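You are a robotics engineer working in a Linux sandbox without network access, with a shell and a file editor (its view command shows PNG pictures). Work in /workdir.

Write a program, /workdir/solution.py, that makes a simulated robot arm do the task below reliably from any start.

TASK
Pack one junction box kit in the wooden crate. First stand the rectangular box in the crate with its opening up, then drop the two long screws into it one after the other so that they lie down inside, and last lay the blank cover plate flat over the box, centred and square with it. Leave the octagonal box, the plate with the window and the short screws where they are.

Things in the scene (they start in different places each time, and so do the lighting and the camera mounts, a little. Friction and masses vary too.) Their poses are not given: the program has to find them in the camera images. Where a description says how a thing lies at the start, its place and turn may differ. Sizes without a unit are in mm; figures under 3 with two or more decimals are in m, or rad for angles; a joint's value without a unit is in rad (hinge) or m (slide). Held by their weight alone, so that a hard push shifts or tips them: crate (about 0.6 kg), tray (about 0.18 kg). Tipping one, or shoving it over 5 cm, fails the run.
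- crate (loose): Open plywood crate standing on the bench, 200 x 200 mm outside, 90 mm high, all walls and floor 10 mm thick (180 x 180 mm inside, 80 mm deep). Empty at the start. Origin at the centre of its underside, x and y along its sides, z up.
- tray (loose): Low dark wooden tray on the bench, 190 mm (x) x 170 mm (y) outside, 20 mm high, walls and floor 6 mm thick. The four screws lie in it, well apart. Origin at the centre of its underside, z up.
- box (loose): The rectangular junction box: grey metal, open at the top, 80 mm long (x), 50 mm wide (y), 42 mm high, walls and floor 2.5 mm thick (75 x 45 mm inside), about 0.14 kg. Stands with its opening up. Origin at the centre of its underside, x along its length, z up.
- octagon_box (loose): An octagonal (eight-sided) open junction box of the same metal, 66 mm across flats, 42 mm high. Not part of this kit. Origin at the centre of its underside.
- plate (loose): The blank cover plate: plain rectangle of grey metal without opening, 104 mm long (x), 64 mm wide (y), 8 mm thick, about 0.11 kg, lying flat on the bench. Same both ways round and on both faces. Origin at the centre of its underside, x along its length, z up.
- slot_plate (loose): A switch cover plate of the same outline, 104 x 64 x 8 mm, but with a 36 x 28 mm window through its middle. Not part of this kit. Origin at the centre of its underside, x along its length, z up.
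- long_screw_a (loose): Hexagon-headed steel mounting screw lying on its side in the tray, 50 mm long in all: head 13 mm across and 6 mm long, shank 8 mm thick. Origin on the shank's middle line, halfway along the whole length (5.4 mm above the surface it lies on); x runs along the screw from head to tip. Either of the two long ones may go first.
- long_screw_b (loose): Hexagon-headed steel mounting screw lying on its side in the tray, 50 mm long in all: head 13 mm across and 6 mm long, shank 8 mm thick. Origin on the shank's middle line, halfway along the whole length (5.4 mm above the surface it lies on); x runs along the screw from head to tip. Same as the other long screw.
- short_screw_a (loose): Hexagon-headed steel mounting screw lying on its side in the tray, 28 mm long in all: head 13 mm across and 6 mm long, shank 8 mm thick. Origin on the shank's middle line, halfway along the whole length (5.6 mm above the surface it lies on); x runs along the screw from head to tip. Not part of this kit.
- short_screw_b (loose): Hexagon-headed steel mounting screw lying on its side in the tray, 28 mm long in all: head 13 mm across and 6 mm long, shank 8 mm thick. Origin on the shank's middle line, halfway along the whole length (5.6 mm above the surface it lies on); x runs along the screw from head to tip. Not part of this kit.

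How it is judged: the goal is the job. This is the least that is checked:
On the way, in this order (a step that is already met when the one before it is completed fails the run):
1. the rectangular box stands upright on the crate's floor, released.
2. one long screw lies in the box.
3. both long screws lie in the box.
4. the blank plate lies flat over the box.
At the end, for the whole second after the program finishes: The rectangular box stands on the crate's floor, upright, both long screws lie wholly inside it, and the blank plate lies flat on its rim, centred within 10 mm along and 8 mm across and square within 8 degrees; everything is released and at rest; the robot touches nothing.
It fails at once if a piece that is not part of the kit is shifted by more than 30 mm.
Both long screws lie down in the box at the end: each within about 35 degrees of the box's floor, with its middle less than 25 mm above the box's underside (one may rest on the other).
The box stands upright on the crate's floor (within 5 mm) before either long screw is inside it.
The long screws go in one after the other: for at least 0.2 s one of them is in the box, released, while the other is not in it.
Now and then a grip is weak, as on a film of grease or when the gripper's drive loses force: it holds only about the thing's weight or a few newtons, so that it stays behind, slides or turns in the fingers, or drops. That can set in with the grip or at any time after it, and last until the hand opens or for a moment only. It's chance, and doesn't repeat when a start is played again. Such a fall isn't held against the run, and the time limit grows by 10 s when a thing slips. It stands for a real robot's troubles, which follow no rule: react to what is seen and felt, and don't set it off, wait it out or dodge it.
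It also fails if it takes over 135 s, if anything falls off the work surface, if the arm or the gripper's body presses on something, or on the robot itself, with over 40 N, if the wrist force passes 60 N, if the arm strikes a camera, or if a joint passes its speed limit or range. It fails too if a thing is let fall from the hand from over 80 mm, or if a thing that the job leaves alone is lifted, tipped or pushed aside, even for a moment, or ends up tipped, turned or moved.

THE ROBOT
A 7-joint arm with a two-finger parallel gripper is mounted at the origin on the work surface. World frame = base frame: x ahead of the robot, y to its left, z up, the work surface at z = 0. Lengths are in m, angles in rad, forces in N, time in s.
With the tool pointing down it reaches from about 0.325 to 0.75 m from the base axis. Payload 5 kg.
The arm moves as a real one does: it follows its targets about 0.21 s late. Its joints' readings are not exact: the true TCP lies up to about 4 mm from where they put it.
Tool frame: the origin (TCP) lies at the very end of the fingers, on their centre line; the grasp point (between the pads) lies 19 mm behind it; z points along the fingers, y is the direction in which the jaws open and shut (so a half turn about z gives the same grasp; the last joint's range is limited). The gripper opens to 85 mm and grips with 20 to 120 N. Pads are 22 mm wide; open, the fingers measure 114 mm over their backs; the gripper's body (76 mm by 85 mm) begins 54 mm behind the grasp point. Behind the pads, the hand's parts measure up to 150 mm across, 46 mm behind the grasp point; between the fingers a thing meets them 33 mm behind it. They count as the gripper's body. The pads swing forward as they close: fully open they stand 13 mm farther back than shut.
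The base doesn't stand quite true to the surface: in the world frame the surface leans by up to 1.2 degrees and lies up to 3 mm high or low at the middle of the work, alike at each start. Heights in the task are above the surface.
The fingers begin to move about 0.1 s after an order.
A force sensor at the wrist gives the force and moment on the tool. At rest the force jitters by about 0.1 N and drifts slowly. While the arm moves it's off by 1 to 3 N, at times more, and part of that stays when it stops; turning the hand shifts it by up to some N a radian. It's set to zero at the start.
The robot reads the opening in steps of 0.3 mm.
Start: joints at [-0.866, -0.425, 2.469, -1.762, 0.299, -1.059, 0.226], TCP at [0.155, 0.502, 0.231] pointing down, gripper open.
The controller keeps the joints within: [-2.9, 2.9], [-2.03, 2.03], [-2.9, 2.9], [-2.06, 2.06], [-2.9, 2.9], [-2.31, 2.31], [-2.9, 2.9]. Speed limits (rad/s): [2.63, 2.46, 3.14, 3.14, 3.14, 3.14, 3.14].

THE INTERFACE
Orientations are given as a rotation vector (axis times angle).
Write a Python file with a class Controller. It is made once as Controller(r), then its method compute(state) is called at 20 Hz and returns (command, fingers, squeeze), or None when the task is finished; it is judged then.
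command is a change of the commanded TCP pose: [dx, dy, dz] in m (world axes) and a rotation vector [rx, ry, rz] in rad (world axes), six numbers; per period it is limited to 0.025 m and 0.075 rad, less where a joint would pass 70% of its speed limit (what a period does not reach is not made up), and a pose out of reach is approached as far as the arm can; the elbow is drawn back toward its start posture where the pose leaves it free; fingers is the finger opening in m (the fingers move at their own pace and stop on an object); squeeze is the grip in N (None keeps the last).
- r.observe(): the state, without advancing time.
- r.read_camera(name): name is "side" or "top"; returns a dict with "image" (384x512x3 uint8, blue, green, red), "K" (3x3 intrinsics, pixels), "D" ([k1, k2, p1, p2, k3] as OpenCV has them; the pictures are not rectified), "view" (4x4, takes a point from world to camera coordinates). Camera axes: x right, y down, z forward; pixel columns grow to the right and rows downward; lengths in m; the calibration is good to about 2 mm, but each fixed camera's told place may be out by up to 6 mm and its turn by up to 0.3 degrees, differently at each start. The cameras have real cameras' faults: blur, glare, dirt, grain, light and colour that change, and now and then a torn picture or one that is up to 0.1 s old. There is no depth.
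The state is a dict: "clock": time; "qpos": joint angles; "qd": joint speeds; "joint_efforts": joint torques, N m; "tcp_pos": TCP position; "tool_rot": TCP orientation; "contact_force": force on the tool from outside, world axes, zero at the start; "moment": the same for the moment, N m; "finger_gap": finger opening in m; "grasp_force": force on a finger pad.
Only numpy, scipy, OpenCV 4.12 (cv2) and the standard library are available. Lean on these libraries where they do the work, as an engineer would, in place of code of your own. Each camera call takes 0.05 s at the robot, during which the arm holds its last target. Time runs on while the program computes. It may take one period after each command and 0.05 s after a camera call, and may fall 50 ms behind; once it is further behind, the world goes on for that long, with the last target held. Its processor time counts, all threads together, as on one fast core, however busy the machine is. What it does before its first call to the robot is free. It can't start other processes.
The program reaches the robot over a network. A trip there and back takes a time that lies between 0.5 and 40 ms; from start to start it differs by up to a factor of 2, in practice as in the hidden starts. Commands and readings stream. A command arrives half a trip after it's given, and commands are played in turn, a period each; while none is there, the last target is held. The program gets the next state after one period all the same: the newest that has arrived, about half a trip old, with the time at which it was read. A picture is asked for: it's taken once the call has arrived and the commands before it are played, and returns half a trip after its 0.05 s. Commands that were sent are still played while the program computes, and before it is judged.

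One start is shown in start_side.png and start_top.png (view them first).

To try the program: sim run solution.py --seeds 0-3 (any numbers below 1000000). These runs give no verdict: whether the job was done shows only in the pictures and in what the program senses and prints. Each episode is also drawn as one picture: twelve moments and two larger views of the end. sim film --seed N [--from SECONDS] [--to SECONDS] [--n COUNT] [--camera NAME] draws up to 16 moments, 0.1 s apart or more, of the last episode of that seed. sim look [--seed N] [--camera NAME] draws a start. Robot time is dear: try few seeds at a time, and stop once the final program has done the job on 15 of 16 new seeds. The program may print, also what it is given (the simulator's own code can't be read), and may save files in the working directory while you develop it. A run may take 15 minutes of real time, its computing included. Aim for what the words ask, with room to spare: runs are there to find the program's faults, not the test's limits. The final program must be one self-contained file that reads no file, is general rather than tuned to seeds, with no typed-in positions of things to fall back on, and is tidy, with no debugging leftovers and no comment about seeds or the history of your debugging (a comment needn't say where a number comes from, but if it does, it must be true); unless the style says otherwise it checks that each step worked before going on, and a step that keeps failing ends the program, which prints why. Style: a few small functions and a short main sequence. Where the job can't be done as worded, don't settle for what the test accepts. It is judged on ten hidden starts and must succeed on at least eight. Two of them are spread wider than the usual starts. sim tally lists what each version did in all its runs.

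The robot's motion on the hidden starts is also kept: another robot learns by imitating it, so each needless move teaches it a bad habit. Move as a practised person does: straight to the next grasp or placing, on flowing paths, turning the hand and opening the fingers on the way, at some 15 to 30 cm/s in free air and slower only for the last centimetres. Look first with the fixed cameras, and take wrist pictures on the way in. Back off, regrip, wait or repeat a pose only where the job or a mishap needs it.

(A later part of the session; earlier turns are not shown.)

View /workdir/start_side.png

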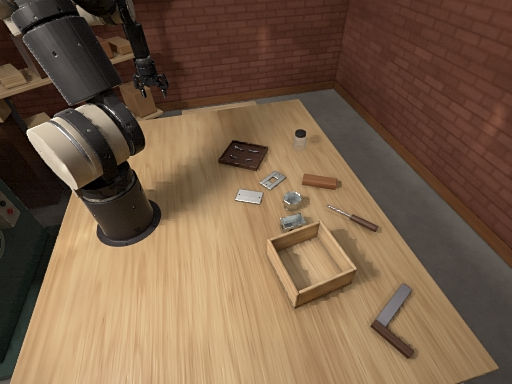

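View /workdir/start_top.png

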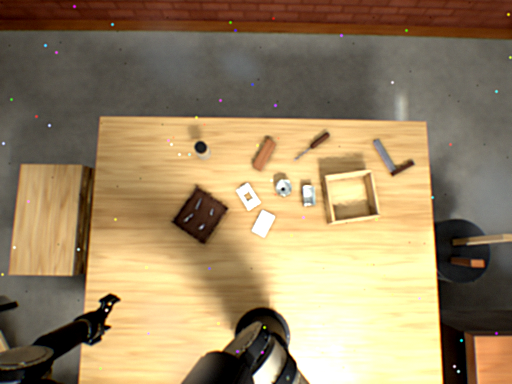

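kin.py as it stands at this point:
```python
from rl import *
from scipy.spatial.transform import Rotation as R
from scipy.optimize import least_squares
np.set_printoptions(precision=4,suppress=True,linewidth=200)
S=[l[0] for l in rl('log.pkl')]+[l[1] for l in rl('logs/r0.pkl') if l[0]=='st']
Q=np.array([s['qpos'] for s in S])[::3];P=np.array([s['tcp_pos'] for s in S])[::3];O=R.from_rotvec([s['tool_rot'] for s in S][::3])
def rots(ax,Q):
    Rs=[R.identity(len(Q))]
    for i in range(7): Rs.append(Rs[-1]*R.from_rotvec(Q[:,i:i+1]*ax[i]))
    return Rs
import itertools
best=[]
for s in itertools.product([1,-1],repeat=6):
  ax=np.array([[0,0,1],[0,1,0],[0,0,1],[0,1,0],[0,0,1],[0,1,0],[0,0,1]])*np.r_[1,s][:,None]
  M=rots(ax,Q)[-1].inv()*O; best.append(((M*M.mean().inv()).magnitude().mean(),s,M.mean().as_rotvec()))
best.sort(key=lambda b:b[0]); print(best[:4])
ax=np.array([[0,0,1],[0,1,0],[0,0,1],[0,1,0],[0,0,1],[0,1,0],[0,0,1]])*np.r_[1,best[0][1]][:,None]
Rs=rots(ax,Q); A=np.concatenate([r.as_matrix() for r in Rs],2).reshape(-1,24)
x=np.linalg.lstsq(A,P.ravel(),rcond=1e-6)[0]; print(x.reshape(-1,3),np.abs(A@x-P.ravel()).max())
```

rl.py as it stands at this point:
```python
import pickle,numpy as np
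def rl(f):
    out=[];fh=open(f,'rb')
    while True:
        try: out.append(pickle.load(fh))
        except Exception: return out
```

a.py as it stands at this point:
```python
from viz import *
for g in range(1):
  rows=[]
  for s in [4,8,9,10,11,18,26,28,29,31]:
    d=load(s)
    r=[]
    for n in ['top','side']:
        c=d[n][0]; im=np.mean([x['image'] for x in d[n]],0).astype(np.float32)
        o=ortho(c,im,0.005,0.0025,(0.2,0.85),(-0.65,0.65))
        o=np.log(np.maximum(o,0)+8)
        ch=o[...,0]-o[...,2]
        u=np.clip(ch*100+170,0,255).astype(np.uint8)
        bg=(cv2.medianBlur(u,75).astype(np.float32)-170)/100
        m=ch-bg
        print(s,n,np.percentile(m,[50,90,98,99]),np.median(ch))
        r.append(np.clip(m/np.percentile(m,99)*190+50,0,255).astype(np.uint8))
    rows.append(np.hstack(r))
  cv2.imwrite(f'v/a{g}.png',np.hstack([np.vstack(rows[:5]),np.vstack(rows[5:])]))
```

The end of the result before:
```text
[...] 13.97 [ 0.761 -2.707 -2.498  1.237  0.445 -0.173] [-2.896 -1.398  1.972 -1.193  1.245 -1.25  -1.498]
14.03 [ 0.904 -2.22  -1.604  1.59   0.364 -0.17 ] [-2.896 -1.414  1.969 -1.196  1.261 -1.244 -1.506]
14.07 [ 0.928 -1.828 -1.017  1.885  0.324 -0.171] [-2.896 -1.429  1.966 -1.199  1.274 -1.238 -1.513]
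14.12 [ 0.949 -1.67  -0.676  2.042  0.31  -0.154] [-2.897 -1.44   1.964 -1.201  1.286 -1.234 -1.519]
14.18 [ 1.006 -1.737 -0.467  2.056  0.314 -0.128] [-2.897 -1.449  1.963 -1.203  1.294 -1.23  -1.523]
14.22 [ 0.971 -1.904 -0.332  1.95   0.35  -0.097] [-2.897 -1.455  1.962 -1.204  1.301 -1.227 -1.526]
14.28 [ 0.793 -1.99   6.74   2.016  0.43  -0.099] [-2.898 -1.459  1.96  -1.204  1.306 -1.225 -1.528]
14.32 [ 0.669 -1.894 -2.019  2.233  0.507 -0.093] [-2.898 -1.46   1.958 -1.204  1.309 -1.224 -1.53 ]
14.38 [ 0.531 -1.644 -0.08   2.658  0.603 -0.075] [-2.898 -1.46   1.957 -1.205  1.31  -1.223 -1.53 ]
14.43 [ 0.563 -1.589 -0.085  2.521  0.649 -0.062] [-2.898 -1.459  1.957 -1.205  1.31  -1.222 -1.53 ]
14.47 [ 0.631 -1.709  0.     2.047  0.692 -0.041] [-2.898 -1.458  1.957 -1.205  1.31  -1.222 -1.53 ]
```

```bash
cd /workdir; cat > kin.py <<'E'
import numpy as np
from scipy.spatial.transform import Rotation as R
from scipy.optimize import least_squares
np.set_printoptions(precision=3,suppress=True,linewidth=200)
AX=np.array([[0,0,1],[0,1,0],[0,0,1],[0,-1,0],[0,0,1],[0,-1,0],[0,0,1.]])
OFF=np.array([[0,0,.1813],[0,.0552,.1813],[0,.0553,.2106],[0,-.0478,.2106],[0,-.0478,.1701],[0,-.0346,.1701],[0,-.0346,.1865],[0,0,.1865]])
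LIM=np.array([2.9,2.03,2.9,2.06,2.9,2.31,2.9]); Q0=np.array([-0.866, -0.425, 2.469, -1.762, 0.299, -1.059, 0.226])
def rot(i,a):
    c,s=np.cos(a),np.sin(a)
    if i%2==0: return np.array([[c,-s,0],[s,c,0],[0,0,1]])
    s*=AX[i,1]; return np.array([[c,0,s],[0,1,0],[-s,0,c]])
def fk(q,jac=False):
    M=np.eye(3);p=OFF[0].copy();o=[];a=[]
    for i in range(7):
        o.append(p.copy());a.append(M@AX[i]);M=M@rot(i,q[i]);p=p+M@OFF[i+1]
    M=M@np.diag([-1,-1,1.])
    if jac: a=np.array(a); return p,M,np.vstack([np.cross(a,p-np.array(o)).T,a.T])
    return p,M
def solve(p,Rm,q):
    f=lambda q:(lambda pm:np.r_[pm[0]-p,R.from_matrix(pm[1]@Rm.T).as_rotvec()])(fk(q))
    r=least_squares(f,np.clip(q,-LIM+1e-4,LIM-1e-4),bounds=(-LIM,LIM)); return r.x,np.linalg.norm(r.fun)
if __name__=='__main__':
  print(fk(Q0)[0])
  for z in (.01,.145):
    print('z',z)
    for x in np.arange(.3,.72,.05):
        row=[]
        for y in np.arange(-.15,-.56,-.05):
            q,e=solve(np.array([x,y,z]),R.from_euler('xz',[np.pi,-.5]).as_matrix(),np.array([-2.8,-1.3,2,-1.4,1.2,-1.2,-.5]))
            row.append(e*1000)
        print('%.2f'%x,np.round(row).astype(int))
E
python3 kin.py; python3 - <<'E'
import pickle,numpy as np
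res=pickle.load(open('res.pkl','rb'))
for n in ['crate','tray']: print(n,[tuple(R[n][0].xy.round(2).tolist()) for R in res.values() if R[n][0].xy[1]<0])
E
```

```text
[0.154 0.502 0.231]
z 0.01
0.30 [ 89  66  38  10  10  52  96 141 185]
0.35 [ 47  27   2   0   0  39  85 130 176]
0.40 [  4   0   0   0   0  32  78 124 171]
0.45 [  0   0   0   0   0  30  77 123 170]
0.50 [  0   0   0   0   0  34  80 127 173]
0.55 [  0   0   0   0   0  44  89 135 180]
0.60 [  0   0   0   0  16  59 103 147 192]
0.65 [  0   0   0   0  38  79 120 163 207]
0.70 [  0   0   0  27  64 102 142 183 225]
z 0.145
0.30 [ 36  19   3   0   0  18  62 107 151]
0.35 [  0   0   0   0   0  14  60 105 151]
0.40 [  0   0   0   0   0  15  60 107 153]
0.45 [  0   0   0   0   0  18  64 111 157]
0.50 [  0   0   0   0   0  27  73 118 164]
0.55 [  0   0   0   0   1  41  85 130 175]
0.60 [  0   0   0   0  17  59 101 145 188]
0.65 [  0   0   0   4  41  80 121 163 206]
0.70 [  0   0   1  33  68 106 145 185 226]
crate [(0.53, -0.38), (0.52, -0.31), (0.45, -0.28), (0.41, -0.39), (0.54, -0.31), (0.5, -0.24), (0.38, -0.34), (0.58, -0.28), (0.42, -0.29), (0.44, -0.38), (0.6, -0.38), (0.56, -0.38), (0.44, -0.3), (0.57, -0.4), (0.61, -0.39), (0.47, -0.32)]
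tray [(0.62, -0.32), (0.52, -0.29), (0.58, -0.3), (0.61, -0.29), (0.44, -0.42), (0.51, -0.41), (0.46, -0.37), (0.48, -0.4), (0.41, -0.34), (0.46, -0.38), (0.45, -0.33), (0.58, -0.3), (0.57, -0.28), (0.37, -0.4), (0.46, -0.38), (0.54, -0.33)]
```

```bash
cd /workdir; cat > ikfit.py <<'E'
from kin import *
from rl import rl
L=rl('log.pkl')
D1=([l[0]['clock'] for l in L],[np.insert(L[i+1][1]-L[i][1],3,[0,0]) for i in range(len(L)-1)],np.array([l[0]['qpos'] for l in L]))
L=[l for l in rl('logs/r0.pkl') if l[0]=='st' and l[3]][1:]
D2=([l[1]['clock'] for l in L],[l[3][0] for l in L],np.array([l[1]['qpos'] for l in L]))
def ik(q,cmd,k,lam,w,N,cap=9):
    p,M=fk(q); p=p+cmd[:3]; M=R.from_rotvec(cmd[3:]).as_matrix()@M
    W=np.array([1,1,1,w,w,w])
    for it in range(N):
        a,B,J=fk(q,True); e=np.r_[p-a,R.from_matrix(M@B.T).as_rotvec()]*W; J=J*W[:,None]
        dq=J.T@np.linalg.solve(J@J.T+lam**2*np.eye(6),e)
        if it==0:
            n=np.linalg.svd(J)[2][-1]; dq+=n*np.clip(k*(n@(Q0-q)),-cap,cap)
        q=np.clip(q+dq,-LIM,LIM)
    return q
def run(D,T,*a):
    t,C,Q=D; q=Q[0]; out=[]
    for ti,c in zip(t,C):
        if ti>T: break
        q=ik(q,c,*a); out.append(q)
    out=np.array(out); t=np.array(t[:len(out)])
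    pred=np.mean([[np.interp(t-lag,t,o) for o in out.T] for lag in (.17,.21,.25,.29,.33)],0).T
    return pred-Q[:len(out)],out
if __name__=='__main__':
  for k in (0,.002,.005,.01,.02,.05):
    print(k,[np.sqrt((run(D,T,k,.01,1,3)[0]**2).mean()).round(4) for D,T in ((D1,13),(D2,12.5))])
  # null-space motion straight from the data
  for D in (D1,D2):
    t,C,Q=D
    for i in range(10,min(len(t)-5,270),8):
        n=np.linalg.svd(fk(Q[i],True)[2])[2][-1]; n*=np.sign(n[0])
        print('%.2f'%t[i],'rate %.4f'%(n@(Q[i+2]-Q[i-2])/4),'pull %.3f'%(n@(Q0-Q[i])),n,Q0-Q[i])
E
python3 ikfit.py
```

```text
0 [np.float64(0.054), np.float64(0.2556)]
0.002 [np.float64(0.0461), np.float64(0.262)]
0.005 [np.float64(0.0391), np.float64(0.2711)]
0.01 [np.float64(0.0336), np.float64(0.2826)]
0.02 [np.float64(0.0302), np.float64(0.2952)]
0.05 [np.float64(0.0284), np.float64(0.3065)]
0.50 rate -0.0001 pull -0.000 [ 0.331 -0.246 -0.656  0.014  0.422 -0.032 -0.47 ] [ 0.032  0.008 -0.001  0.    -0.006 -0.006  0.014]
0.90 rate -0.0005 pull 0.000 [ 0.314 -0.251 -0.641  0.019  0.443 -0.045 -0.477] [ 0.161  0.048 -0.011 -0.016 -0.033 -0.023  0.065]
1.30 rate -0.0012 pull -0.001 [ 0.292 -0.252 -0.625  0.022  0.477 -0.064 -0.478] [ 0.372  0.131 -0.038 -0.083 -0.074 -0.029  0.136]
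1.70 rate -0.0019 pull -0.000 [ 0.267 -0.246 -0.617  0.023  0.517 -0.081 -0.461] [ 0.621  0.251 -0.077 -0.223 -0.115 -0.006  0.19 ]
2.10 rate -0.0026 pull 0.004 [ 0.24  -0.234 -0.622  0.022  0.559 -0.088 -0.424] [ 0.854  0.391 -0.113 -0.426 -0.144  0.055  0.202]
2.50 rate -0.0029 pull 0.009 [ 0.207 -0.218 -0.638  0.022  0.597 -0.081 -0.374] [ 1.039  0.524 -0.143 -0.656 -0.156  0.137  0.171]
2.90 rate -0.0024 pull 0.013 [ 0.179 -0.203 -0.652  0.024  0.622 -0.067 -0.33 ] [ 1.15   0.616 -0.164 -0.83  -0.157  0.205  0.131]
3.30 rate -0.0024 pull 0.036 [ 0.178 -0.196 -0.646  0.024  0.632 -0.064 -0.329] [ 1.166  0.644 -0.187 -0.841 -0.151  0.173  0.123]
3.70 rate -0.0008 pull 0.033 [ 0.181 -0.19  -0.606  0.03   0.659 -0.074 -0.352] [ 1.174  0.748 -0.233 -0.791 -0.16   0.025  0.135]
4.10 rate -0.0006 pull 0.034 [ 0.18  -0.187 -0.595  0.032  0.667 -0.076 -0.356] [ 1.18   0.775 -0.247 -0.786 -0.163 -0.015  0.137]
4.50 rate -0.0006 pull 0.040 [ 0.181 -0.186 -0.594  0.032  0.667 -0.075 -0.357] [ 1.181  0.778 -0.251 -0.786 -0.16  -0.017  0.135]
4.90 rate -0.0005 pull 0.045 [ 0.181 -0.185 -0.594  0.031  0.668 -0.074 -0.357] [ 1.182  0.78  -0.254 -0.786 -0.157 -0.02   0.134]
5.30 rate -0.0004 pull 0.050 [ 0.182 -0.184 -0.593  0.031  0.668 -0.074 -0.358] [ 1.183  0.782 -0.257 -0.786 -0.155 -0.022  0.133]
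5.70 rate -0.0004 pull 0.053 [ 0.182 -0.184 -0.592  0.031  0.669 -0.073 -0.358] [ 1.184  0.783 -0.26  -0.786 -0.153 -0.025  0.132]
6.10 rate -0.0003 pull 0.057 [ 0.182 -0.183 -0.592  0.031  0.669 -0.072 -0.359] [ 1.185  0.785 -0.262 -0.785 -0.151 -0.027  0.131]
6.50 rate -0.0003 pull 0.059 [ 0.182 -0.183 -0.591  0.031  0.67  -0.072 -0.359] [ 1.185  0.787 -0.264 -0.786 -0.15  -0.03   0.13 ]
6.90 rate -0.0002 pull 0.062 [ 0.182 -0.182 -0.59   0.031  0.671 -0.072 -0.359] [ 1.186  0.789 -0.266 -0.785 -0.149 -0.032  0.129]
7.30 rate -0.0002 pull 0.063 [ 0.183 -0.182 -0.59   0.031  0.671 -0.071 -0.36 ] [ 1.187  0.791 -0.268 -0.786 -0.148 -0.035  0.129]
7.70 rate -0.0002 pull 0.065 [ 0.183 -0.181 -0.589  0.031  0.672 -0.071 -0.36 ] [ 1.187  0.793 -0.27  -0.786 -0.147 -0.037  0.128]
8.10 rate -0.0003 pull 0.069 [ 0.183 -0.181 -0.59   0.031  0.671 -0.071 -0.36 ] [ 1.187  0.789 -0.27  -0.785 -0.145 -0.033  0.128]
8.62 rate -0.0000 pull 0.071 [ 0.184 -0.181 -0.592  0.031  0.67  -0.07  -0.359] [ 1.187  0.786 -0.269 -0.785 -0.144 -0.029  0.127]
9.03 rate -0.0007 pull 0.093 [ 0.188 -0.186 -0.622  0.024  0.647 -0.061 -0.347] [ 1.179  0.699 -0.242 -0.801 -0.131  0.072  0.118]
9.43 rate -0.0006 pull 0.116 [ 0.186 -0.187 -0.657  0.017  0.625 -0.048 -0.324] [ 1.177  0.616 -0.214 -0.858 -0.114  0.203  0.101]
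9.82 rate -0.0011 pull 0.129 [ 0.196 -0.192 -0.653  0.016  0.617 -0.051 -0.339] [ 1.173  0.594 -0.21  -0.804 -0.112  0.189  0.097]
10.22 rate -0.0009 pull 0.154 [ 0.223 -0.204 -0.636  0.016  0.596 -0.065 -0.38 ] [ 1.159  0.516 -0.192 -0.637 -0.117  0.109  0.09 ]
10.62 rate -0.0015 pull 0.176 [ 0.247 -0.22  -0.612  0.019  0.57  -0.081 -0.429] [ 1.148  0.417 -0.162 -0.42  -0.129  0.008  0.076]
11.03 rate -0.0021 pull 0.193 [ 0.259 -0.236 -0.586  0.028  0.546 -0.093 -0.476] [ 1.151  0.314 -0.122 -0.197 -0.143 -0.095  0.059]
11.43 rate -0.0021 pull 0.200 [ 0.256 -0.253 -0.56   0.039  0.527 -0.102 -0.516] [ 1.186  0.22  -0.075  0.001 -0.157 -0.183  0.049]
11.82 rate -0.0001 pull 0.187 [ 0.238 -0.27  -0.535  0.053  0.518 -0.108 -0.549] [ 1.264  0.148 -0.022  0.149 -0.171 -0.247  0.059]
12.22 rate 0.0009 pull 0.151 [ 0.215 -0.286 -0.512  0.064  0.517 -0.116 -0.57 ] [ 1.4    0.116  0.021  0.228 -0.188 -0.279  0.096]
12.62 rate 0.0000 pull 0.135 [ 0.204 -0.293 -0.505  0.068  0.519 -0.123 -0.574] [ 1.588  0.117  0.037  0.237 -0.201 -0.281  0.144]
13.03 rate -0.0000 pull 0.140 [ 0.207 -0.292 -0.512  0.064  0.522 -0.129 -0.562] [ 1.794  0.151  0.032  0.184 -0.213 -0.256  0.185]
13.43 rate 0.0201 pull 0.108 [ 0.204 -0.295 -0.521  0.061  0.529 -0.144 -0.543] [ 1.97   0.207  0.033  0.099 -0.241 -0.213  0.23 ]
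1.98 rate 0.0002 pull -0.001 [ 0.342 -0.244 -0.659  0.014  0.406 -0.022 -0.473] [-0.    -0.032  0.012  0.059  0.016 -0.028  0.018]
2.38 rate 0.0633 pull -0.067 [ 0.344 -0.259 -0.652  0.033  0.374 -0.006 -0.499] [-0.    -0.172  0.113  0.263  0.06  -0.118  0.14 ]
2.77 rate -0.1197 pull 0.889 [ 0.111  0.472  0.289 -0.116 -0.516  0.248  0.583] [ 0.063  0.18   0.535  0.3   -0.381 -0.08   0.857]
3.17 rate -0.0305 pull 1.422 [ 0.137  0.497  0.316 -0.097 -0.461  0.388  0.511] [ 0.381  0.4    0.643  0.301 -0.634 -0.006  1.383]
3.58 rate -0.0005 pull 1.482 [ 0.07   0.473  0.361 -0.095 -0.48   0.366  0.517] [ 0.691  0.368  0.527  0.266 -0.62  -0.064  1.585]
3.98 rate -0.0009 pull -1.422 [ 0.023 -0.426 -0.429  0.085  0.507 -0.332 -0.51 ] [ 1.005  0.387  0.375  0.167 -0.591 -0.112  1.71 ]
4.38 rate -0.0003 pull -1.320 [ 0.098 -0.369 -0.457  0.064  0.524 -0.339 -0.502] [ 1.151  0.481  0.201  0.152 -0.678 -0.243  1.794]
4.78 rate -0.0007 pull -1.270 [ 0.13  -0.334 -0.457  0.051  0.539 -0.345 -0.5  ] [ 1.213  0.552  0.095  0.144 -0.747 -0.333  1.839]
5.17 rate -0.0013 pull -1.258 [ 0.135 -0.327 -0.457  0.049  0.543 -0.344 -0.501] [ 1.225  0.559  0.076  0.14  -0.754 -0.348  1.843]
5.92 rate -0.0015 pull -1.253 [ 0.135 -0.325 -0.456  0.05   0.545 -0.341 -0.502] [ 1.228  0.559  0.072  0.139 -0.748 -0.35   1.838]
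6.33 rate -0.0010 pull -1.283 [ 0.113 -0.353 -0.459  0.061  0.532 -0.333 -0.504] [ 1.185  0.499  0.156  0.143 -0.683 -0.275  1.797]
6.72 rate -0.0027 pull -1.348 [ 0.059 -0.402 -0.451  0.08   0.518 -0.316 -0.507] [ 1.082  0.398  0.309  0.127 -0.576 -0.134  1.709]
7.12 rate -0.0044 pull -1.329 [ 0.036 -0.42  -0.448  0.083  0.513 -0.325 -0.497] [ 0.889  0.408  0.361  0.103 -0.577 -0.08   1.545]
7.53 rate -0.0125 pull -1.231 [ 0.049 -0.412 -0.471  0.079  0.521 -0.325 -0.473] [ 0.726  0.454  0.349  0.017 -0.584 -0.042  1.326]
7.92 rate -0.0148 pull -1.069 [ 0.082 -0.381 -0.512  0.072  0.544 -0.296 -0.444] [ 0.635  0.499  0.284 -0.145 -0.546  0.002  1.075]
8.32 rate -0.0142 pull -0.911 [ 0.122 -0.338 -0.531  0.061  0.571 -0.267 -0.433] [ 0.631  0.562  0.171 -0.245 -0.522 -0.04   0.935]
8.72 rate -0.0120 pull -0.790 [ 0.154 -0.296 -0.513  0.053  0.597 -0.251 -0.451] [ 0.68   0.621  0.039 -0.234 -0.517 -0.171  0.914]
9.12 rate -0.0103 pull -0.700 [ 0.168 -0.273 -0.504  0.052  0.608 -0.231 -0.466] [ 0.705  0.618 -0.026 -0.228 -0.478 -0.221  0.882]
9.53 rate -0.0089 pull -0.623 [ 0.178 -0.26  -0.502  0.052  0.612 -0.211 -0.476] [ 0.719  0.599 -0.066 -0.223 -0.432 -0.241  0.847]
9.93 rate -0.0079 pull -0.555 [ 0.187 -0.252 -0.503  0.051  0.612 -0.194 -0.483] [ 0.728  0.574 -0.092 -0.218 -0.387 -0.244  0.813]
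10.32 rate -0.0067 pull -0.481 [ 0.2   -0.265 -0.541  0.047  0.584 -0.167 -0.476] [ 0.702  0.459 -0.051 -0.223 -0.308 -0.144  0.758]
10.72 rate -0.0058 pull -0.431 [ 0.214 -0.278 -0.557  0.047  0.551 -0.146 -0.49 ] [ 0.708  0.335 -0.014 -0.141 -0.249 -0.111  0.754]
11.12 rate -0.0037 pull -0.412 [ 0.221 -0.282 -0.54   0.052  0.532 -0.134 -0.526] [ 0.804  0.232 -0.001  0.028 -0.221 -0.182  0.823]
11.53 rate -0.0008 pull -0.412 [ 0.222 -0.284 -0.53   0.057  0.522 -0.124 -0.546] [ 0.961  0.172  0.008  0.122 -0.201 -0.225  0.92 ]
11.93 rate -0.0007 pull -0.402 [ 0.228 -0.28  -0.533  0.055  0.52  -0.117 -0.546] [ 1.181  0.16   0.001  0.128 -0.186 -0.227  1.032]
12.32 rate -0.0021 pull -0.351 [ 0.243 -0.268 -0.553  0.046  0.523 -0.11  -0.525] [ 1.447  0.197 -0.032  0.04  -0.172 -0.187  1.142]
12.72 rate -0.0025 pull -0.269 [ 0.251 -0.252 -0.579  0.034  0.537 -0.103 -0.488] [ 1.729  0.278 -0.077 -0.136 -0.16  -0.106  1.228]
13.12 rate 0.0716 pull -0.355 [ 0.216 -0.254 -0.605  0.033  0.568 -0.123 -0.429] [ 1.982  0.422 -0.059 -0.407 -0.219  0.034  1.325]
13.53 rate 0.0475 pull -1.532 [ 0.011 -0.351 -0.585  0.077  0.594 -0.315 -0.278] [ 2.03   0.821  0.436 -0.598 -0.736  0.252  1.614]
13.93 rate -0.0185 pull 1.666 [ 0.     0.355  0.581 -0.063 -0.589  0.367  0.224] [ 2.03   0.954  0.494 -0.573 -0.929  0.198  1.715]
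14.32 rate -0.0022 pull 1.705 [ 0.001  0.358  0.58  -0.055 -0.585  0.388  0.2  ] [ 2.032  1.035  0.511 -0.558 -1.01   0.165  1.756]
```

```bash
cd /workdir; cat > a.py <<'E'
from ikfit import *
t,C,Q=D2
r,out=run(D2,6,.015,.01,1,3)
for i in range(0,36,2): print('%.2f'%t[i],C[i]*1000,Q[i],r[i])
print('self motion')
for p,yaw in (([.5,.04,.02],0),([.5,.04,.145],0),([.5,-.42,.01],-.7),([.45,.1,.25],0)):
    M=R.from_euler('xz',[np.pi,yaw]).as_matrix(); print(p)
    LIM0=LIM.copy(); LIM[[0,2,4,6]]=20
    q,e=solve(np.array(p),M,np.array([-2.8+p[1],-.6,2.6,-1.6,.3,-1,0]))
    n0=None
    for k in range(400):
        n=np.linalg.svd(fk(q,True)[2])[2][-1]; n*=np.sign(n[0] if n0 is None else n@n0); n0=n
        q=q+.05*n
        for _ in range(2):
            a,B,J=fk(q,True); q=q+np.linalg.pinv(J)@np.r_[p-a,R.from_matrix(M@B.T).as_rotvec()]
        if k%14==0 and k<260: print('  ',q)
    LIM[:]=LIM0
E
python3 a.py
```

```text
1.48 [ 0.092 -0.125 -0.024  0.02   0.01  -0.   ] [-0.866 -0.425  2.47  -1.762  0.299 -1.059  0.226] [ 0.  0. -0. -0. -0.  0. -0.]
1.57 [ 1.129 -1.509 -0.284  0.019  0.009 -0.016] [-0.866 -0.425  2.47  -1.762  0.299 -1.059  0.226] [ 0.  0. -0. -0. -0.  0. -0.]
1.68 [ 3.462 -4.618 -0.869  0.013  0.006 -0.057] [-0.866 -0.425  2.47  -1.762  0.299 -1.059  0.226] [ 0.     0.    -0.    -0.001 -0.     0.    -0.   ]
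1.77 [ 6.137 -8.183 -1.531  0.038  0.023 -0.13 ] [-0.866 -0.423  2.469 -1.767  0.298 -1.056  0.224] [ 0.     0.001 -0.     0.    -0.    -0.001  0.001]
1.88 [  7.868 -10.49   -1.948   0.125   0.113  -0.15 ] [-0.866 -0.414  2.465 -1.786  0.293 -1.047  0.218] [ 0.     0.001  0.     0.004  0.001 -0.002  0.002]
1.98 [  8.307 -11.075  -2.08    0.151   0.151  -0.134] [-0.866 -0.393  2.457 -1.821  0.283 -1.031  0.208] [ 0.     0.002  0.001  0.004  0.001 -0.002  0.002]
2.08 [  8.307 -11.075  -2.082   0.091   0.107  -0.139] [-0.866 -0.361  2.444 -1.87   0.268 -1.01   0.193] [-0.     0.002  0.001  0.001  0.001 -0.001  0.001]
2.17 [  8.307 -11.075  -2.082  -0.016   0.019  -0.18 ] [-0.867 -0.321  2.428 -1.925  0.249 -0.985  0.175] [-0.002  0.002  0.001 -0.003 -0.001  0.002  0.001]
2.27 [  8.307 -11.075  -2.082  -0.119  -0.08   -0.222] [-0.87  -0.28   2.409 -1.98   0.229 -0.961  0.153] [-0.004  0.002  0.003 -0.005 -0.004  0.003  0.003]
2.38 [  8.307 -11.075  -2.109  -0.403  -0.678  -0.521] [-0.866 -0.253  2.356 -2.025  0.239 -0.941  0.086] [-0.017  0.014  0.038 -0.008 -0.037  0.005  0.048]
2.48 [  8.379 -11.075  -2.137  -0.674  -5.162  -0.259] [-0.847 -0.28   2.238 -2.048  0.318 -0.932 -0.055] [-0.049  0.079  0.138 -0.009 -0.142  0.016  0.168]
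2.58 [  8.891 -11.115  -2.082  -0.312  -1.221  -0.227] [-0.843 -0.368  2.115 -2.057  0.433 -0.934 -0.24 ] [-0.064  0.206  0.243 -0.003 -0.286  0.034  0.333]
2.67 [  8.997 -11.104  -2.082   0.436  -0.081  -0.322] [-0.872 -0.488  2.012 -2.061  0.564 -0.953 -0.442] [-0.042  0.371  0.324  0.001 -0.457  0.066  0.526]
2.77 [  8.374 -11.075  -2.082   2.321   0.386  -0.176] [-0.929 -0.605  1.934 -2.062  0.68  -0.979 -0.631] [ 0.007  0.536  0.384  0.002 -0.62   0.104  0.712]
2.88 [  8.307 -11.075  -2.082   2.018   0.572  -0.083] [-1.004 -0.695  1.883 -2.063  0.774 -1.006 -0.797] [ 0.056  0.661  0.423  0.003 -0.74   0.139  0.853]
2.98 [  8.307 -11.075  -2.082   0.541   0.487  -0.022] [-1.085 -0.758  1.847 -2.063  0.85  -1.032 -0.944] [ 0.101  0.748  0.446  0.003 -0.826  0.174  0.955]
3.08 [  8.307 -11.075  -2.082   0.329   0.505   0.089] [-1.168 -0.802  1.827 -2.063  0.905 -1.05  -1.066] [ 0.147  0.807  0.447  0.003 -0.877  0.201  1.017]
3.17 [  8.307 -11.075  -2.082   0.474   0.531   0.144] [-1.247 -0.825  1.826 -2.063  0.933 -1.053 -1.157] [ 0.188  0.821  0.408  0.006 -0.867  0.214  1.011]
self motion
[0.5, 0.04, 0.02]
   [-2.207 -0.809  2.687 -1.939  0.659 -0.546  0.024]
   [-2.094 -0.993  2.379 -1.897  1.062 -0.724 -0.363]
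   [-2.03  -1.277  2.05  -1.871  1.401 -1.039 -0.641]
   [-2.041 -1.625  1.713 -1.853  1.663 -1.449 -0.762]
   [-2.143 -1.952  1.345 -1.828  1.898 -1.871 -0.736]
   [-2.337 -2.172  0.927 -1.786  2.166 -2.22  -0.57 ]
   [-2.572 -2.262  0.51  -1.745  2.507 -2.454 -0.291]
   [-2.793 -2.268  0.152 -1.732  2.918 -2.589  0.059]
   [-2.992 -2.23  -0.141 -1.748  3.377 -2.644  0.444]
   [-3.193 -2.148 -0.41  -1.764  3.853 -2.604  0.819]
   [-3.403 -1.981 -0.718 -1.754  4.298 -2.422  1.114]
   [-3.555 -1.702 -1.065 -1.734  4.654 -2.089  1.271]
   [-3.581 -1.368 -1.421 -1.733  4.938 -1.683  1.322]
   [-3.466 -1.052 -1.797 -1.765  5.201 -1.279  1.307]
   [-3.22  -0.814 -2.207 -1.835  5.467 -0.932  1.235]
   [-2.895 -0.682 -2.628 -1.926  5.76  -0.669  1.084]
   [-2.58  -0.654 -3.012 -1.985  6.123 -0.513  0.804]
   [-2.353 -0.706 -3.327 -1.978  6.545 -0.481  0.413]
   [-2.198 -0.819 -3.618 -1.935  6.973 -0.555 -0.007]
[0.5, 0.04, 0.145]
   [-2.078 -0.53   2.531 -1.933  0.414 -0.805  0.224]
   [-1.965 -0.759  2.184 -1.883  0.78  -0.928 -0.16 ]
   [-1.962 -1.069  1.873 -1.827  1.126 -1.187 -0.482]
   [-2.042 -1.413  1.553 -1.779  1.413 -1.556 -0.68 ]
   [-2.201 -1.72   1.194 -1.727  1.669 -1.964 -0.738]
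   [-2.424 -1.917  0.792 -1.663  1.963 -2.331 -0.643]
   [-2.644 -1.988  0.414 -1.618  2.353 -2.596 -0.39 ]
   [-2.81  -1.99   0.13  -1.626  2.82  -2.757 -0.022]
   [-2.934 -1.972 -0.057 -1.677  3.32  -2.842  0.4  ]
   [-3.055 -1.946 -0.192 -1.734  3.835 -2.86   0.832]
   [-3.232 -1.871 -0.384 -1.743  4.342 -2.747  1.202]
   [-3.451 -1.659 -0.724 -1.693  4.717 -2.421  1.345]
   [-3.579 -1.353 -1.09  -1.654  4.997 -2.018  1.335]
   [-3.572 -1.023 -1.466 -1.645  5.268 -1.621  1.258]
   [-3.411 -0.737 -1.88  -1.675  5.553 -1.287  1.14 ]
   [-3.118 -0.543 -2.328 -1.745  5.836 -1.05   0.994]
   [-2.756 -0.438 -2.793 -1.839  6.097 -0.897  0.821]
   [-2.388 -0.417 -3.264 -1.919  6.352 -0.81   0.594]
   [-2.102 -0.51  -3.706 -1.936  6.656 -0.799  0.269]
[0.5, -0.42, 0.01]
   [-3.34  -0.957  3.023 -1.37   0.132 -0.822  0.343]
   [-3.168 -1.07   2.649 -1.352  0.578 -0.862  0.02 ]
   [-3.063 -1.261  2.276 -1.318  1.016 -1.023 -0.264]
   [-3.032 -1.513  1.884 -1.284  1.422 -1.289 -0.445]
   [-3.092 -1.772  1.466 -1.249  1.795 -1.605 -0.485]
   [-3.24  -1.964  1.02  -1.203  2.165 -1.89  -0.391]
   [-3.441 -2.05   0.567 -1.153  2.56  -2.091 -0.201]
   [-3.647 -2.046  0.136 -1.119  2.992 -2.205  0.043]
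   [-3.834 -1.977 -0.266 -1.109  3.454 -2.236  0.312]
   [-3.993 -1.849 -0.654 -1.115  3.929 -2.171  0.571]
   [-4.1   -1.658 -1.05  -1.125  4.387 -1.993  0.773]
   [-4.12  -1.423 -1.466 -1.148  4.805 -1.726  0.884]
   [-4.034 -1.196 -1.902 -1.194  5.187 -1.424  0.902]
   [-3.851 -1.023 -2.35  -1.264  5.553 -1.143  0.832]
   [-3.608 -0.936 -2.793 -1.335  5.934 -0.931  0.66 ]
   [-3.37  -0.947 -3.204 -1.369  6.352 -0.827  0.388]
   [-3.189 -1.049 -3.581 -1.357  6.797 -0.849  0.066]
   [-3.073 -1.229 -3.953 -1.323  7.238 -0.992 -0.229]
   [-3.032 -1.475 -4.342 -1.289  7.649 -1.246 -0.427]
[0.45, 0.1, 0.25]
   [-1.529 -0.422  1.951 -1.94   0.446 -1.081  0.234]
   [-1.558 -0.122  2.245 -2.009  0.109 -1.059  0.637]
   [-1.968 -0.116  2.777 -1.959  0.047 -1.075  0.789]
   [-2.41  -0.182  3.287 -1.851 -0.029 -1.11   0.887]
   [-2.836 -0.282  3.782 -1.735 -0.18  -1.184  0.995]
   [-3.205 -0.437  4.265 -1.645 -0.405 -1.319  1.127]
   [-3.451 -0.679  4.722 -1.606 -0.679 -1.549  1.291]
   [-3.516 -0.999  5.124 -1.615 -0.947 -1.889  1.466]
   [-3.423 -1.326  5.492 -1.656 -1.161 -2.291  1.631]
   [-3.218 -1.595  5.869 -1.725 -1.288 -2.71   1.814]
   [-3.027 -1.736  6.191 -1.784 -1.094 -3.04   2.18 ]
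   [-3.004 -1.764  6.295 -1.747 -0.617 -3.162  2.66 ]
   [-3.03  -1.76   6.296 -1.653 -0.119 -3.249  3.132]
   [-3.088 -1.726  6.205 -1.531  0.381 -3.352  3.581]
   [-3.185 -1.644  6.003 -1.404  0.875 -3.509  3.96 ]
   [-3.317 -1.484  5.683 -1.302  1.336 -3.758  4.192]
   [-3.428 -1.248  5.295 -1.246  1.738 -4.074  4.254]
   [-3.461 -0.981  4.877 -1.244  2.103 -4.4    4.203]
   [-3.382 -0.729  4.432 -1.3    2.447 -4.69   4.085]
```

```bash
cd /workdir; cat > a.py <<'E'
from ikfit import *
rows=[]
for D in (D1,D2):
    t,C,Q=D; t=np.array(t)
    for i in range(6,len(t)-6,2):
        if (np.abs(Q[i-6:i+7])>LIM-.05).any() or abs(t[i+3]-t[i-3]-.3)>.01: continue
        n=np.linalg.svd(fk(Q[i],True)[2])[2][-1]; n*=np.sign(n[4])
        rows.append((t[i],n,(Q[i+3]-Q[i-3])/6,Q[i]))
T,N,dQ,Q=map(np.array,zip(*rows))
y=(N*dQ).sum(1); print(len(y),y.std())
def fit(name,A):
    x=np.linalg.lstsq(A,y)[0]; print(name,x*1000,(y-A@x).std()); return A@x
fit('w',N*(Q0-Q))
fit('w+lin',np.c_[N*(Q0-Q),N])
fit('w+dq',np.c_[N*(Q0-Q),(N*dQ)[:,:6]])
for m in (.2,.3,.4,.5):
    lim=-np.sign(Q)*np.maximum(np.abs(Q)-(LIM-m),0)
    p=fit('lim%g'%m,np.c_[N*(Q0-Q),(N*lim).sum(1)])
for i in range(0,len(y),6): print('%.2f %.2f %.2f'%(T[i],y[i]*1000,p[i]*1000),N[i],Q[i])
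E
python3 a.py
```

```text
263 0.004518959587707725
w [   9.754 -185.146  -81.04  -142.878  198.472  349.718    1.192] 0.0020019597563745786
w+lin [    9.488  -296.688  -392.694  -357.896   297.024   603.167     2.079  -352.872   270.357   -52.574 -1019.922    90.436   117.126  -274.766] 0.0010781527662327927
w+dq [   10.147  -110.275   -54.101  -113.698   127.779   231.3       0.482   291.809  -279.49   -308.461 -1156.86    994.809  1270.751] 0.0016994930345221124
lim0.2 [  10.107 -200.605  -85.746 -146.9    210.795  369.184    1.433  -36.488] 0.0019948972634694757
lim0.3 [   9.463 -141.854  -74.417 -146.629  167.353  309.906    0.956   31.824] 0.001958764882747905
lim0.4 [   5.357  -50.918  -71.148 -176.718  108.241  251.014    0.469   67.905] 0.0018032289157088376
lim0.5 [   4.472 -134.365  -82.469 -165.685  166.63   323.042    1.286   25.046] 0.0019716402341259163
0.30 0.06 1.19 [ 0.335 -0.244 -0.66   0.013  0.417 -0.03  -0.467] [-0.87  -0.426  2.47  -1.762  0.3   -1.058  0.223]
0.90 -0.53 0.59 [ 0.314 -0.251 -0.641  0.019  0.443 -0.045 -0.477] [-1.027 -0.473  2.48  -1.746  0.332 -1.036  0.161]
1.50 -1.52 -0.97 [ 0.28  -0.25  -0.619  0.023  0.497 -0.073 -0.472] [-1.361 -0.612  2.526 -1.618  0.395 -1.037  0.059]
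2.10 -2.60 -3.30 [ 0.24  -0.234 -0.622  0.022  0.559 -0.088 -0.424] [-1.72  -0.816  2.582 -1.336  0.443 -1.114  0.024]
2.70 -2.54 -4.81 [ 0.191 -0.209 -0.646  0.023  0.612 -0.073 -0.349] [-1.972 -1.004  2.624 -1.005  0.456 -1.235  0.077]
3.30 -2.25 -4.20 [ 0.178 -0.196 -0.646  0.024  0.632 -0.064 -0.329] [-2.032 -1.069  2.656 -0.921  0.45  -1.232  0.103]
3.90 -0.64 -0.57 [ 0.18  -0.188 -0.596  0.032  0.666 -0.076 -0.356] [-2.044 -1.203  2.713 -0.975  0.462 -1.051  0.089]
4.50 -0.56 -0.44 [ 0.181 -0.186 -0.594  0.032  0.667 -0.075 -0.357] [-2.047 -1.203  2.72  -0.976  0.459 -1.042  0.091]
5.10 -0.46 -0.15 [ 0.181 -0.185 -0.593  0.031  0.668 -0.074 -0.358] [-2.049 -1.206  2.725 -0.976  0.455 -1.038  0.093]
5.70 -0.38 0.06 [ 0.182 -0.184 -0.592  0.031  0.669 -0.073 -0.358] [-2.05  -1.208  2.729 -0.976  0.452 -1.034  0.094]
6.30 -0.30 0.25 [ 0.182 -0.183 -0.591  0.031  0.67  -0.072 -0.359] [-2.051 -1.211  2.732 -0.977  0.449 -1.031  0.096]
6.90 -0.25 0.42 [ 0.182 -0.182 -0.59   0.031  0.671 -0.072 -0.359] [-2.052 -1.214  2.735 -0.977  0.448 -1.027  0.097]
7.50 -0.20 0.57 [ 0.183 -0.181 -0.589  0.031  0.671 -0.071 -0.36 ] [-2.053 -1.217  2.738 -0.976  0.446 -1.023  0.098]
8.10 -0.28 0.52 [ 0.183 -0.181 -0.59   0.031  0.671 -0.071 -0.36 ] [-2.053 -1.214  2.739 -0.977  0.444 -1.026  0.098]
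9.12 -0.68 -2.23 [ 0.188 -0.187 -0.634  0.021  0.639 -0.058 -0.34 ] [-2.044 -1.093  2.701 -0.947  0.425 -1.172  0.113]
9.72 -0.73 -3.00 [ 0.191 -0.19  -0.656  0.016  0.62  -0.049 -0.332] [-2.042 -1.033  2.681 -0.931  0.411 -1.26   0.128]
10.32 -1.08 -2.84 [ 0.229 -0.208 -0.631  0.016  0.59  -0.069 -0.392] [-2.021 -0.917  2.655 -1.176  0.419 -1.144  0.139]
10.93 -1.88 -1.35 [ 0.257 -0.232 -0.593  0.025  0.551 -0.091 -0.464] [-2.014 -0.764  2.602 -1.51   0.438 -0.989  0.163]
11.53 -1.73 -0.11 [ 0.253 -0.257 -0.554  0.042  0.524 -0.103 -0.525] [-2.067 -0.624  2.531 -1.805  0.459 -0.857  0.177]
12.12 0.78 -0.20 [ 0.22  -0.283 -0.517  0.062  0.516 -0.114 -0.567] [-2.227 -0.545  2.457 -1.977  0.483 -0.785  0.141]
12.72 0.15 0.35 [ 0.204 -0.293 -0.506  0.067  0.519 -0.124 -0.572] [-2.505 -0.548  2.432 -1.99   0.503 -0.782  0.071]
35.24 -20.38 -15.31 [-0.019 -0.449 -0.468  0.077  0.498 -0.41  -0.396] [-2.783 -1.045  1.953 -1.725  1.047 -1.139 -0.427]
35.84 -11.84 -13.73 [ 0.03  -0.408 -0.505  0.077  0.539 -0.346 -0.402] [-2.65  -1.021  2.063 -1.582  0.948 -1.125 -0.343]
36.44 -13.83 -13.35 [ 0.09  -0.333 -0.571  0.068  0.591 -0.246 -0.374] [-2.613 -1.04   2.235 -1.285  0.799 -1.172 -0.241]
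37.04 -8.08 -12.01 [ 0.111 -0.274 -0.618  0.06   0.624 -0.169 -0.331] [-2.651 -1.089  2.368 -1.027  0.686 -1.244 -0.175]
37.64 -5.28 -7.36 [ 0.138 -0.252 -0.587  0.052  0.646 -0.164 -0.356] [-2.671 -1.172  2.475 -1.076  0.672 -1.08  -0.177]
38.24 -4.01 -4.69 [ 0.148 -0.236 -0.568  0.051  0.66  -0.158 -0.369] [-2.687 -1.215  2.535 -1.088  0.657 -0.999 -0.168]
38.84 -3.19 -3.10 [ 0.154 -0.23  -0.567  0.049  0.661 -0.149 -0.374] [-2.694 -1.212  2.561 -1.09   0.63  -0.99  -0.153]
39.44 -2.59 -1.93 [ 0.159 -0.225 -0.565  0.048  0.663 -0.141 -0.378] [-2.7   -1.207  2.582 -1.092  0.608 -0.981 -0.14 ]
40.47 -1.67 -0.79 [ 0.166 -0.221 -0.569  0.046  0.66  -0.13  -0.381] [-2.705 -1.189  2.601 -1.094  0.577 -0.988 -0.123]
3.98 -0.86 -5.07 [ 0.023 -0.426 -0.429  0.085  0.507 -0.332 -0.51 ] [-1.871 -0.812  2.094 -1.929  0.89  -0.947 -1.484]
4.58 -0.32 -2.66 [ 0.12  -0.346 -0.458  0.056  0.533 -0.343 -0.501] [-2.059 -0.954  2.339 -1.911  1.023 -0.756 -1.598]
5.83 -1.00 -3.38 [ 0.135 -0.325 -0.457  0.05   0.544 -0.342 -0.502] [-2.094 -0.985  2.396 -1.901  1.05  -0.709 -1.614]
6.42 -1.21 -3.21 [ 0.101 -0.366 -0.459  0.066  0.527 -0.328 -0.505] [-2.028 -0.895  2.273 -1.904  0.953 -0.821 -1.553]
7.03 -3.83 -5.86 [ 0.038 -0.418 -0.446  0.084  0.513 -0.322 -0.501] [-1.805 -0.822  2.113 -1.875  0.869 -0.97  -1.366]
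7.62 -14.03 -8.55 [ 0.057 -0.405 -0.48   0.077  0.525 -0.32  -0.467] [-1.563 -0.889  2.133 -1.746  0.876 -1.026 -1.038]
8.22 -14.34 -11.37 [ 0.111 -0.349 -0.532  0.064  0.565 -0.272 -0.43 ] [-1.489 -0.97   2.263 -1.521  0.822 -1.049 -0.724]
8.82 -11.59 -8.35 [ 0.158 -0.288 -0.509  0.053  0.601 -0.246 -0.456] [-1.555 -1.051  2.451 -1.53   0.809 -0.869 -0.681]
9.43 -9.20 -6.09 [ 0.176 -0.263 -0.502  0.052  0.611 -0.216 -0.474] [-1.582 -1.028  2.526 -1.538  0.742 -0.822 -0.63 ]
10.03 -7.50 -4.51 [ 0.19  -0.253 -0.509  0.05   0.608 -0.188 -0.483] [-1.592 -0.98   2.558 -1.545  0.669 -0.83  -0.575]
10.62 -5.95 -3.79 [ 0.21  -0.275 -0.559  0.046  0.559 -0.149 -0.481] [-1.563 -0.79   2.489 -1.58   0.557 -0.959 -0.518]
11.22 -2.75 -1.52 [ 0.221 -0.283 -0.536  0.054  0.528 -0.131 -0.533] [-1.704 -0.638  2.467 -1.822  0.515 -0.862 -0.619]
11.82 -0.45 -0.85 [ 0.225 -0.282 -0.531  0.056  0.52  -0.118 -0.548] [-1.986 -0.584  2.464 -1.897  0.488 -0.829 -0.778]
12.43 -2.51 -0.51 [ 0.246 -0.264 -0.559  0.043  0.525 -0.108 -0.517] [-2.383 -0.638  2.512 -1.766  0.467 -0.889 -0.94 ]
```

```bash
cd /workdir; cat >> a.py <<'E'
print('=====')
m=(Q[:,3]>-1.7)&(Q[:,0]>-2.75)
y0,N0,Q0_,dQ0=y,N,Q,dQ
y,N,Q,dQ=y[m],N[m],Q[m],dQ[m]; print(len(y),y.std())
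fit('w',N*(Q0-Q))
for k in (1,2,3,4):
    res=[]
    for c in itertools.combinations(range(7),k):
        A=(N*(Q0-Q))[:,c]; x=np.linalg.lstsq(A,y)[0]; res.append(((y-A@x).std(),c,x*1000))
    print(sorted(res,key=lambda r:r[0])[:3])
def pts(q):
    M=np.eye(3);p=OFF[0].copy();o=[]
    for i in range(7):
        M=M@rot(i,q[i]);o.append(p.copy());p=p+M@OFF[i+1]
    return o
def sw(q):
    o=pts(q); s,e,w=o[1],o[3],o[5]; u=(w-s)/np.linalg.norm(w-s); v=e-s; v-=u*(u@v); z=np.array([0,0,1.]);z-=u*u[2]; return np.arctan2(np.cross(z,v)@u,z@v)
print('sw0',sw(Q0))
for i in range(0,len(y),6): print('%.2f'%(y[i]*1000),'%.3f'%sw(Q[i]),N[i]*(Q0-Q[i]),'%.3f'%np.linalg.norm(dQ[i]))
E
sed -i '1a import itertools' a.py; python3 a.py | sed -n '/=====/,$p'
```

```text
=====
179 0.004449628644167547
w [  10.819 -120.74   -52.155  -94.37   137.025  208.47     8.577] 0.001019697320741546
[(np.float64(0.0024588640947924827), (4,), array([29.677])), (np.float64(0.0031079388766452848), (6,), array([25.058])), (np.float64(0.003444157079707391), (2,), array([11.72]))]
[(np.float64(0.0017010349704739288), (2, 4), array([16.693, 30.717])), (np.float64(0.0017143633458188863), (1, 4), array([-41.759,  62.664])), (np.float64(0.001774561830040523), (3, 4), array([-144.324,   44.486]))]
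[(np.float64(0.0015242128256014898), (2, 4, 6), array([15.748, 24.124,  6.914])), (np.float64(0.0015584779097853913), (2, 3, 4), array([ 10.664, -76.281,  38.169])), (np.float64(0.0015718545340344112), (1, 4, 5), array([-45.983,  66.787,  38.476]))]
[(np.float64(0.0014054858801061088), (1, 4, 5, 6), array([-40.18 ,  54.747,  64.418,   8.452])), (np.float64(0.0014056604527545695), (0, 4, 5, 6), array([11.448, 28.563, 56.282, 12.901])), (np.float64(0.0014375059899278137), (1, 3, 4, 5), array([-27.271, -86.16 ,  60.972,  44.621]))]
sw0 -0.18539497452824227
-1.17 -0.268 [ 0.108 -0.033  0.024 -0.002 -0.035  0.002 -0.065] 0.037
-2.27 -0.348 [ 0.189 -0.077  0.059 -0.007 -0.071 -0.002 -0.09 ] 0.044
-2.85 -0.404 [ 0.215 -0.114  0.091 -0.014 -0.093 -0.011 -0.064] 0.038
-2.55 -0.413 [ 0.204 -0.125  0.113 -0.02  -0.095 -0.014 -0.039] 0.006
-0.78 -0.415 [ 0.212 -0.142  0.141 -0.023 -0.106 -0.002 -0.048] 0.018
-0.65 -0.412 [ 0.213 -0.144  0.148 -0.025 -0.108  0.001 -0.049] 0.001
-0.51 -0.410 [ 0.214 -0.144  0.151 -0.025 -0.105  0.001 -0.048] 0.001
-0.40 -0.407 [ 0.215 -0.144  0.153 -0.025 -0.103  0.002 -0.047] 0.001
-0.32 -0.405 [ 0.216 -0.144  0.155 -0.025 -0.101  0.002 -0.047] 0.001
-0.26 -0.403 [ 0.216 -0.144  0.157 -0.025 -0.1    0.002 -0.047] 0.000
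-0.21 -0.402 [ 0.217 -0.144  0.158 -0.025 -0.099  0.002 -0.046] 0.000
-0.23 -0.401 [ 0.217 -0.144  0.159 -0.025 -0.098  0.003 -0.046] 0.001
-0.54 -0.392 [ 0.221 -0.135  0.153 -0.021 -0.089 -0.002 -0.043] 0.023
-0.46 -0.371 [ 0.219 -0.115  0.141 -0.014 -0.071 -0.01  -0.032] 0.003
-0.88 -0.364 [ 0.251 -0.107  0.127 -0.01  -0.069 -0.008 -0.034] 0.028
-1.61 -0.349 [ 0.288 -0.088  0.093 -0.008 -0.075  0.002 -0.032] 0.034
-12.27 -0.908 [-0.001 -0.259 -0.226 -0.005 -0.362 -0.024 -0.252] 0.021
-14.49 -0.832 [ 0.09  -0.23  -0.186 -0.02  -0.336 -0.024 -0.213] 0.032
-11.82 -0.719 [ 0.178 -0.195 -0.106 -0.038 -0.275 -0.03  -0.157] 0.033
-7.51 -0.647 [ 0.211 -0.178 -0.047 -0.042 -0.233 -0.027 -0.131] 0.014
-4.26 -0.613 [ 0.259 -0.193  0.023 -0.035 -0.246  0.006 -0.147] 0.013
-3.52 -0.583 [ 0.274 -0.185  0.043 -0.034 -0.23   0.01  -0.144] 0.004
-2.95 -0.561 [ 0.285 -0.179  0.056 -0.033 -0.214  0.011 -0.141] 0.003
-2.44 -0.542 [ 0.295 -0.175  0.067 -0.032 -0.201  0.011 -0.137] 0.003
-2.13 -0.516 [ 0.308 -0.163  0.069 -0.029 -0.171  0.003 -0.129] 0.022
-14.19 -0.682 [ 0.077 -0.19  -0.091 -0.015 -0.298  0.011 -0.405] 0.026
-11.13 -0.603 [ 0.113 -0.177 -0.    -0.012 -0.302  0.049 -0.413] 0.012
-8.87 -0.541 [ 0.128 -0.156  0.033 -0.012 -0.265  0.051 -0.404] 0.009
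-7.24 -0.491 [ 0.139 -0.135  0.041 -0.011 -0.211  0.037 -0.379] 0.024
-5.76 -0.421 [ 0.151 -0.093  0.008 -0.007 -0.137  0.016 -0.369] 0.028
```

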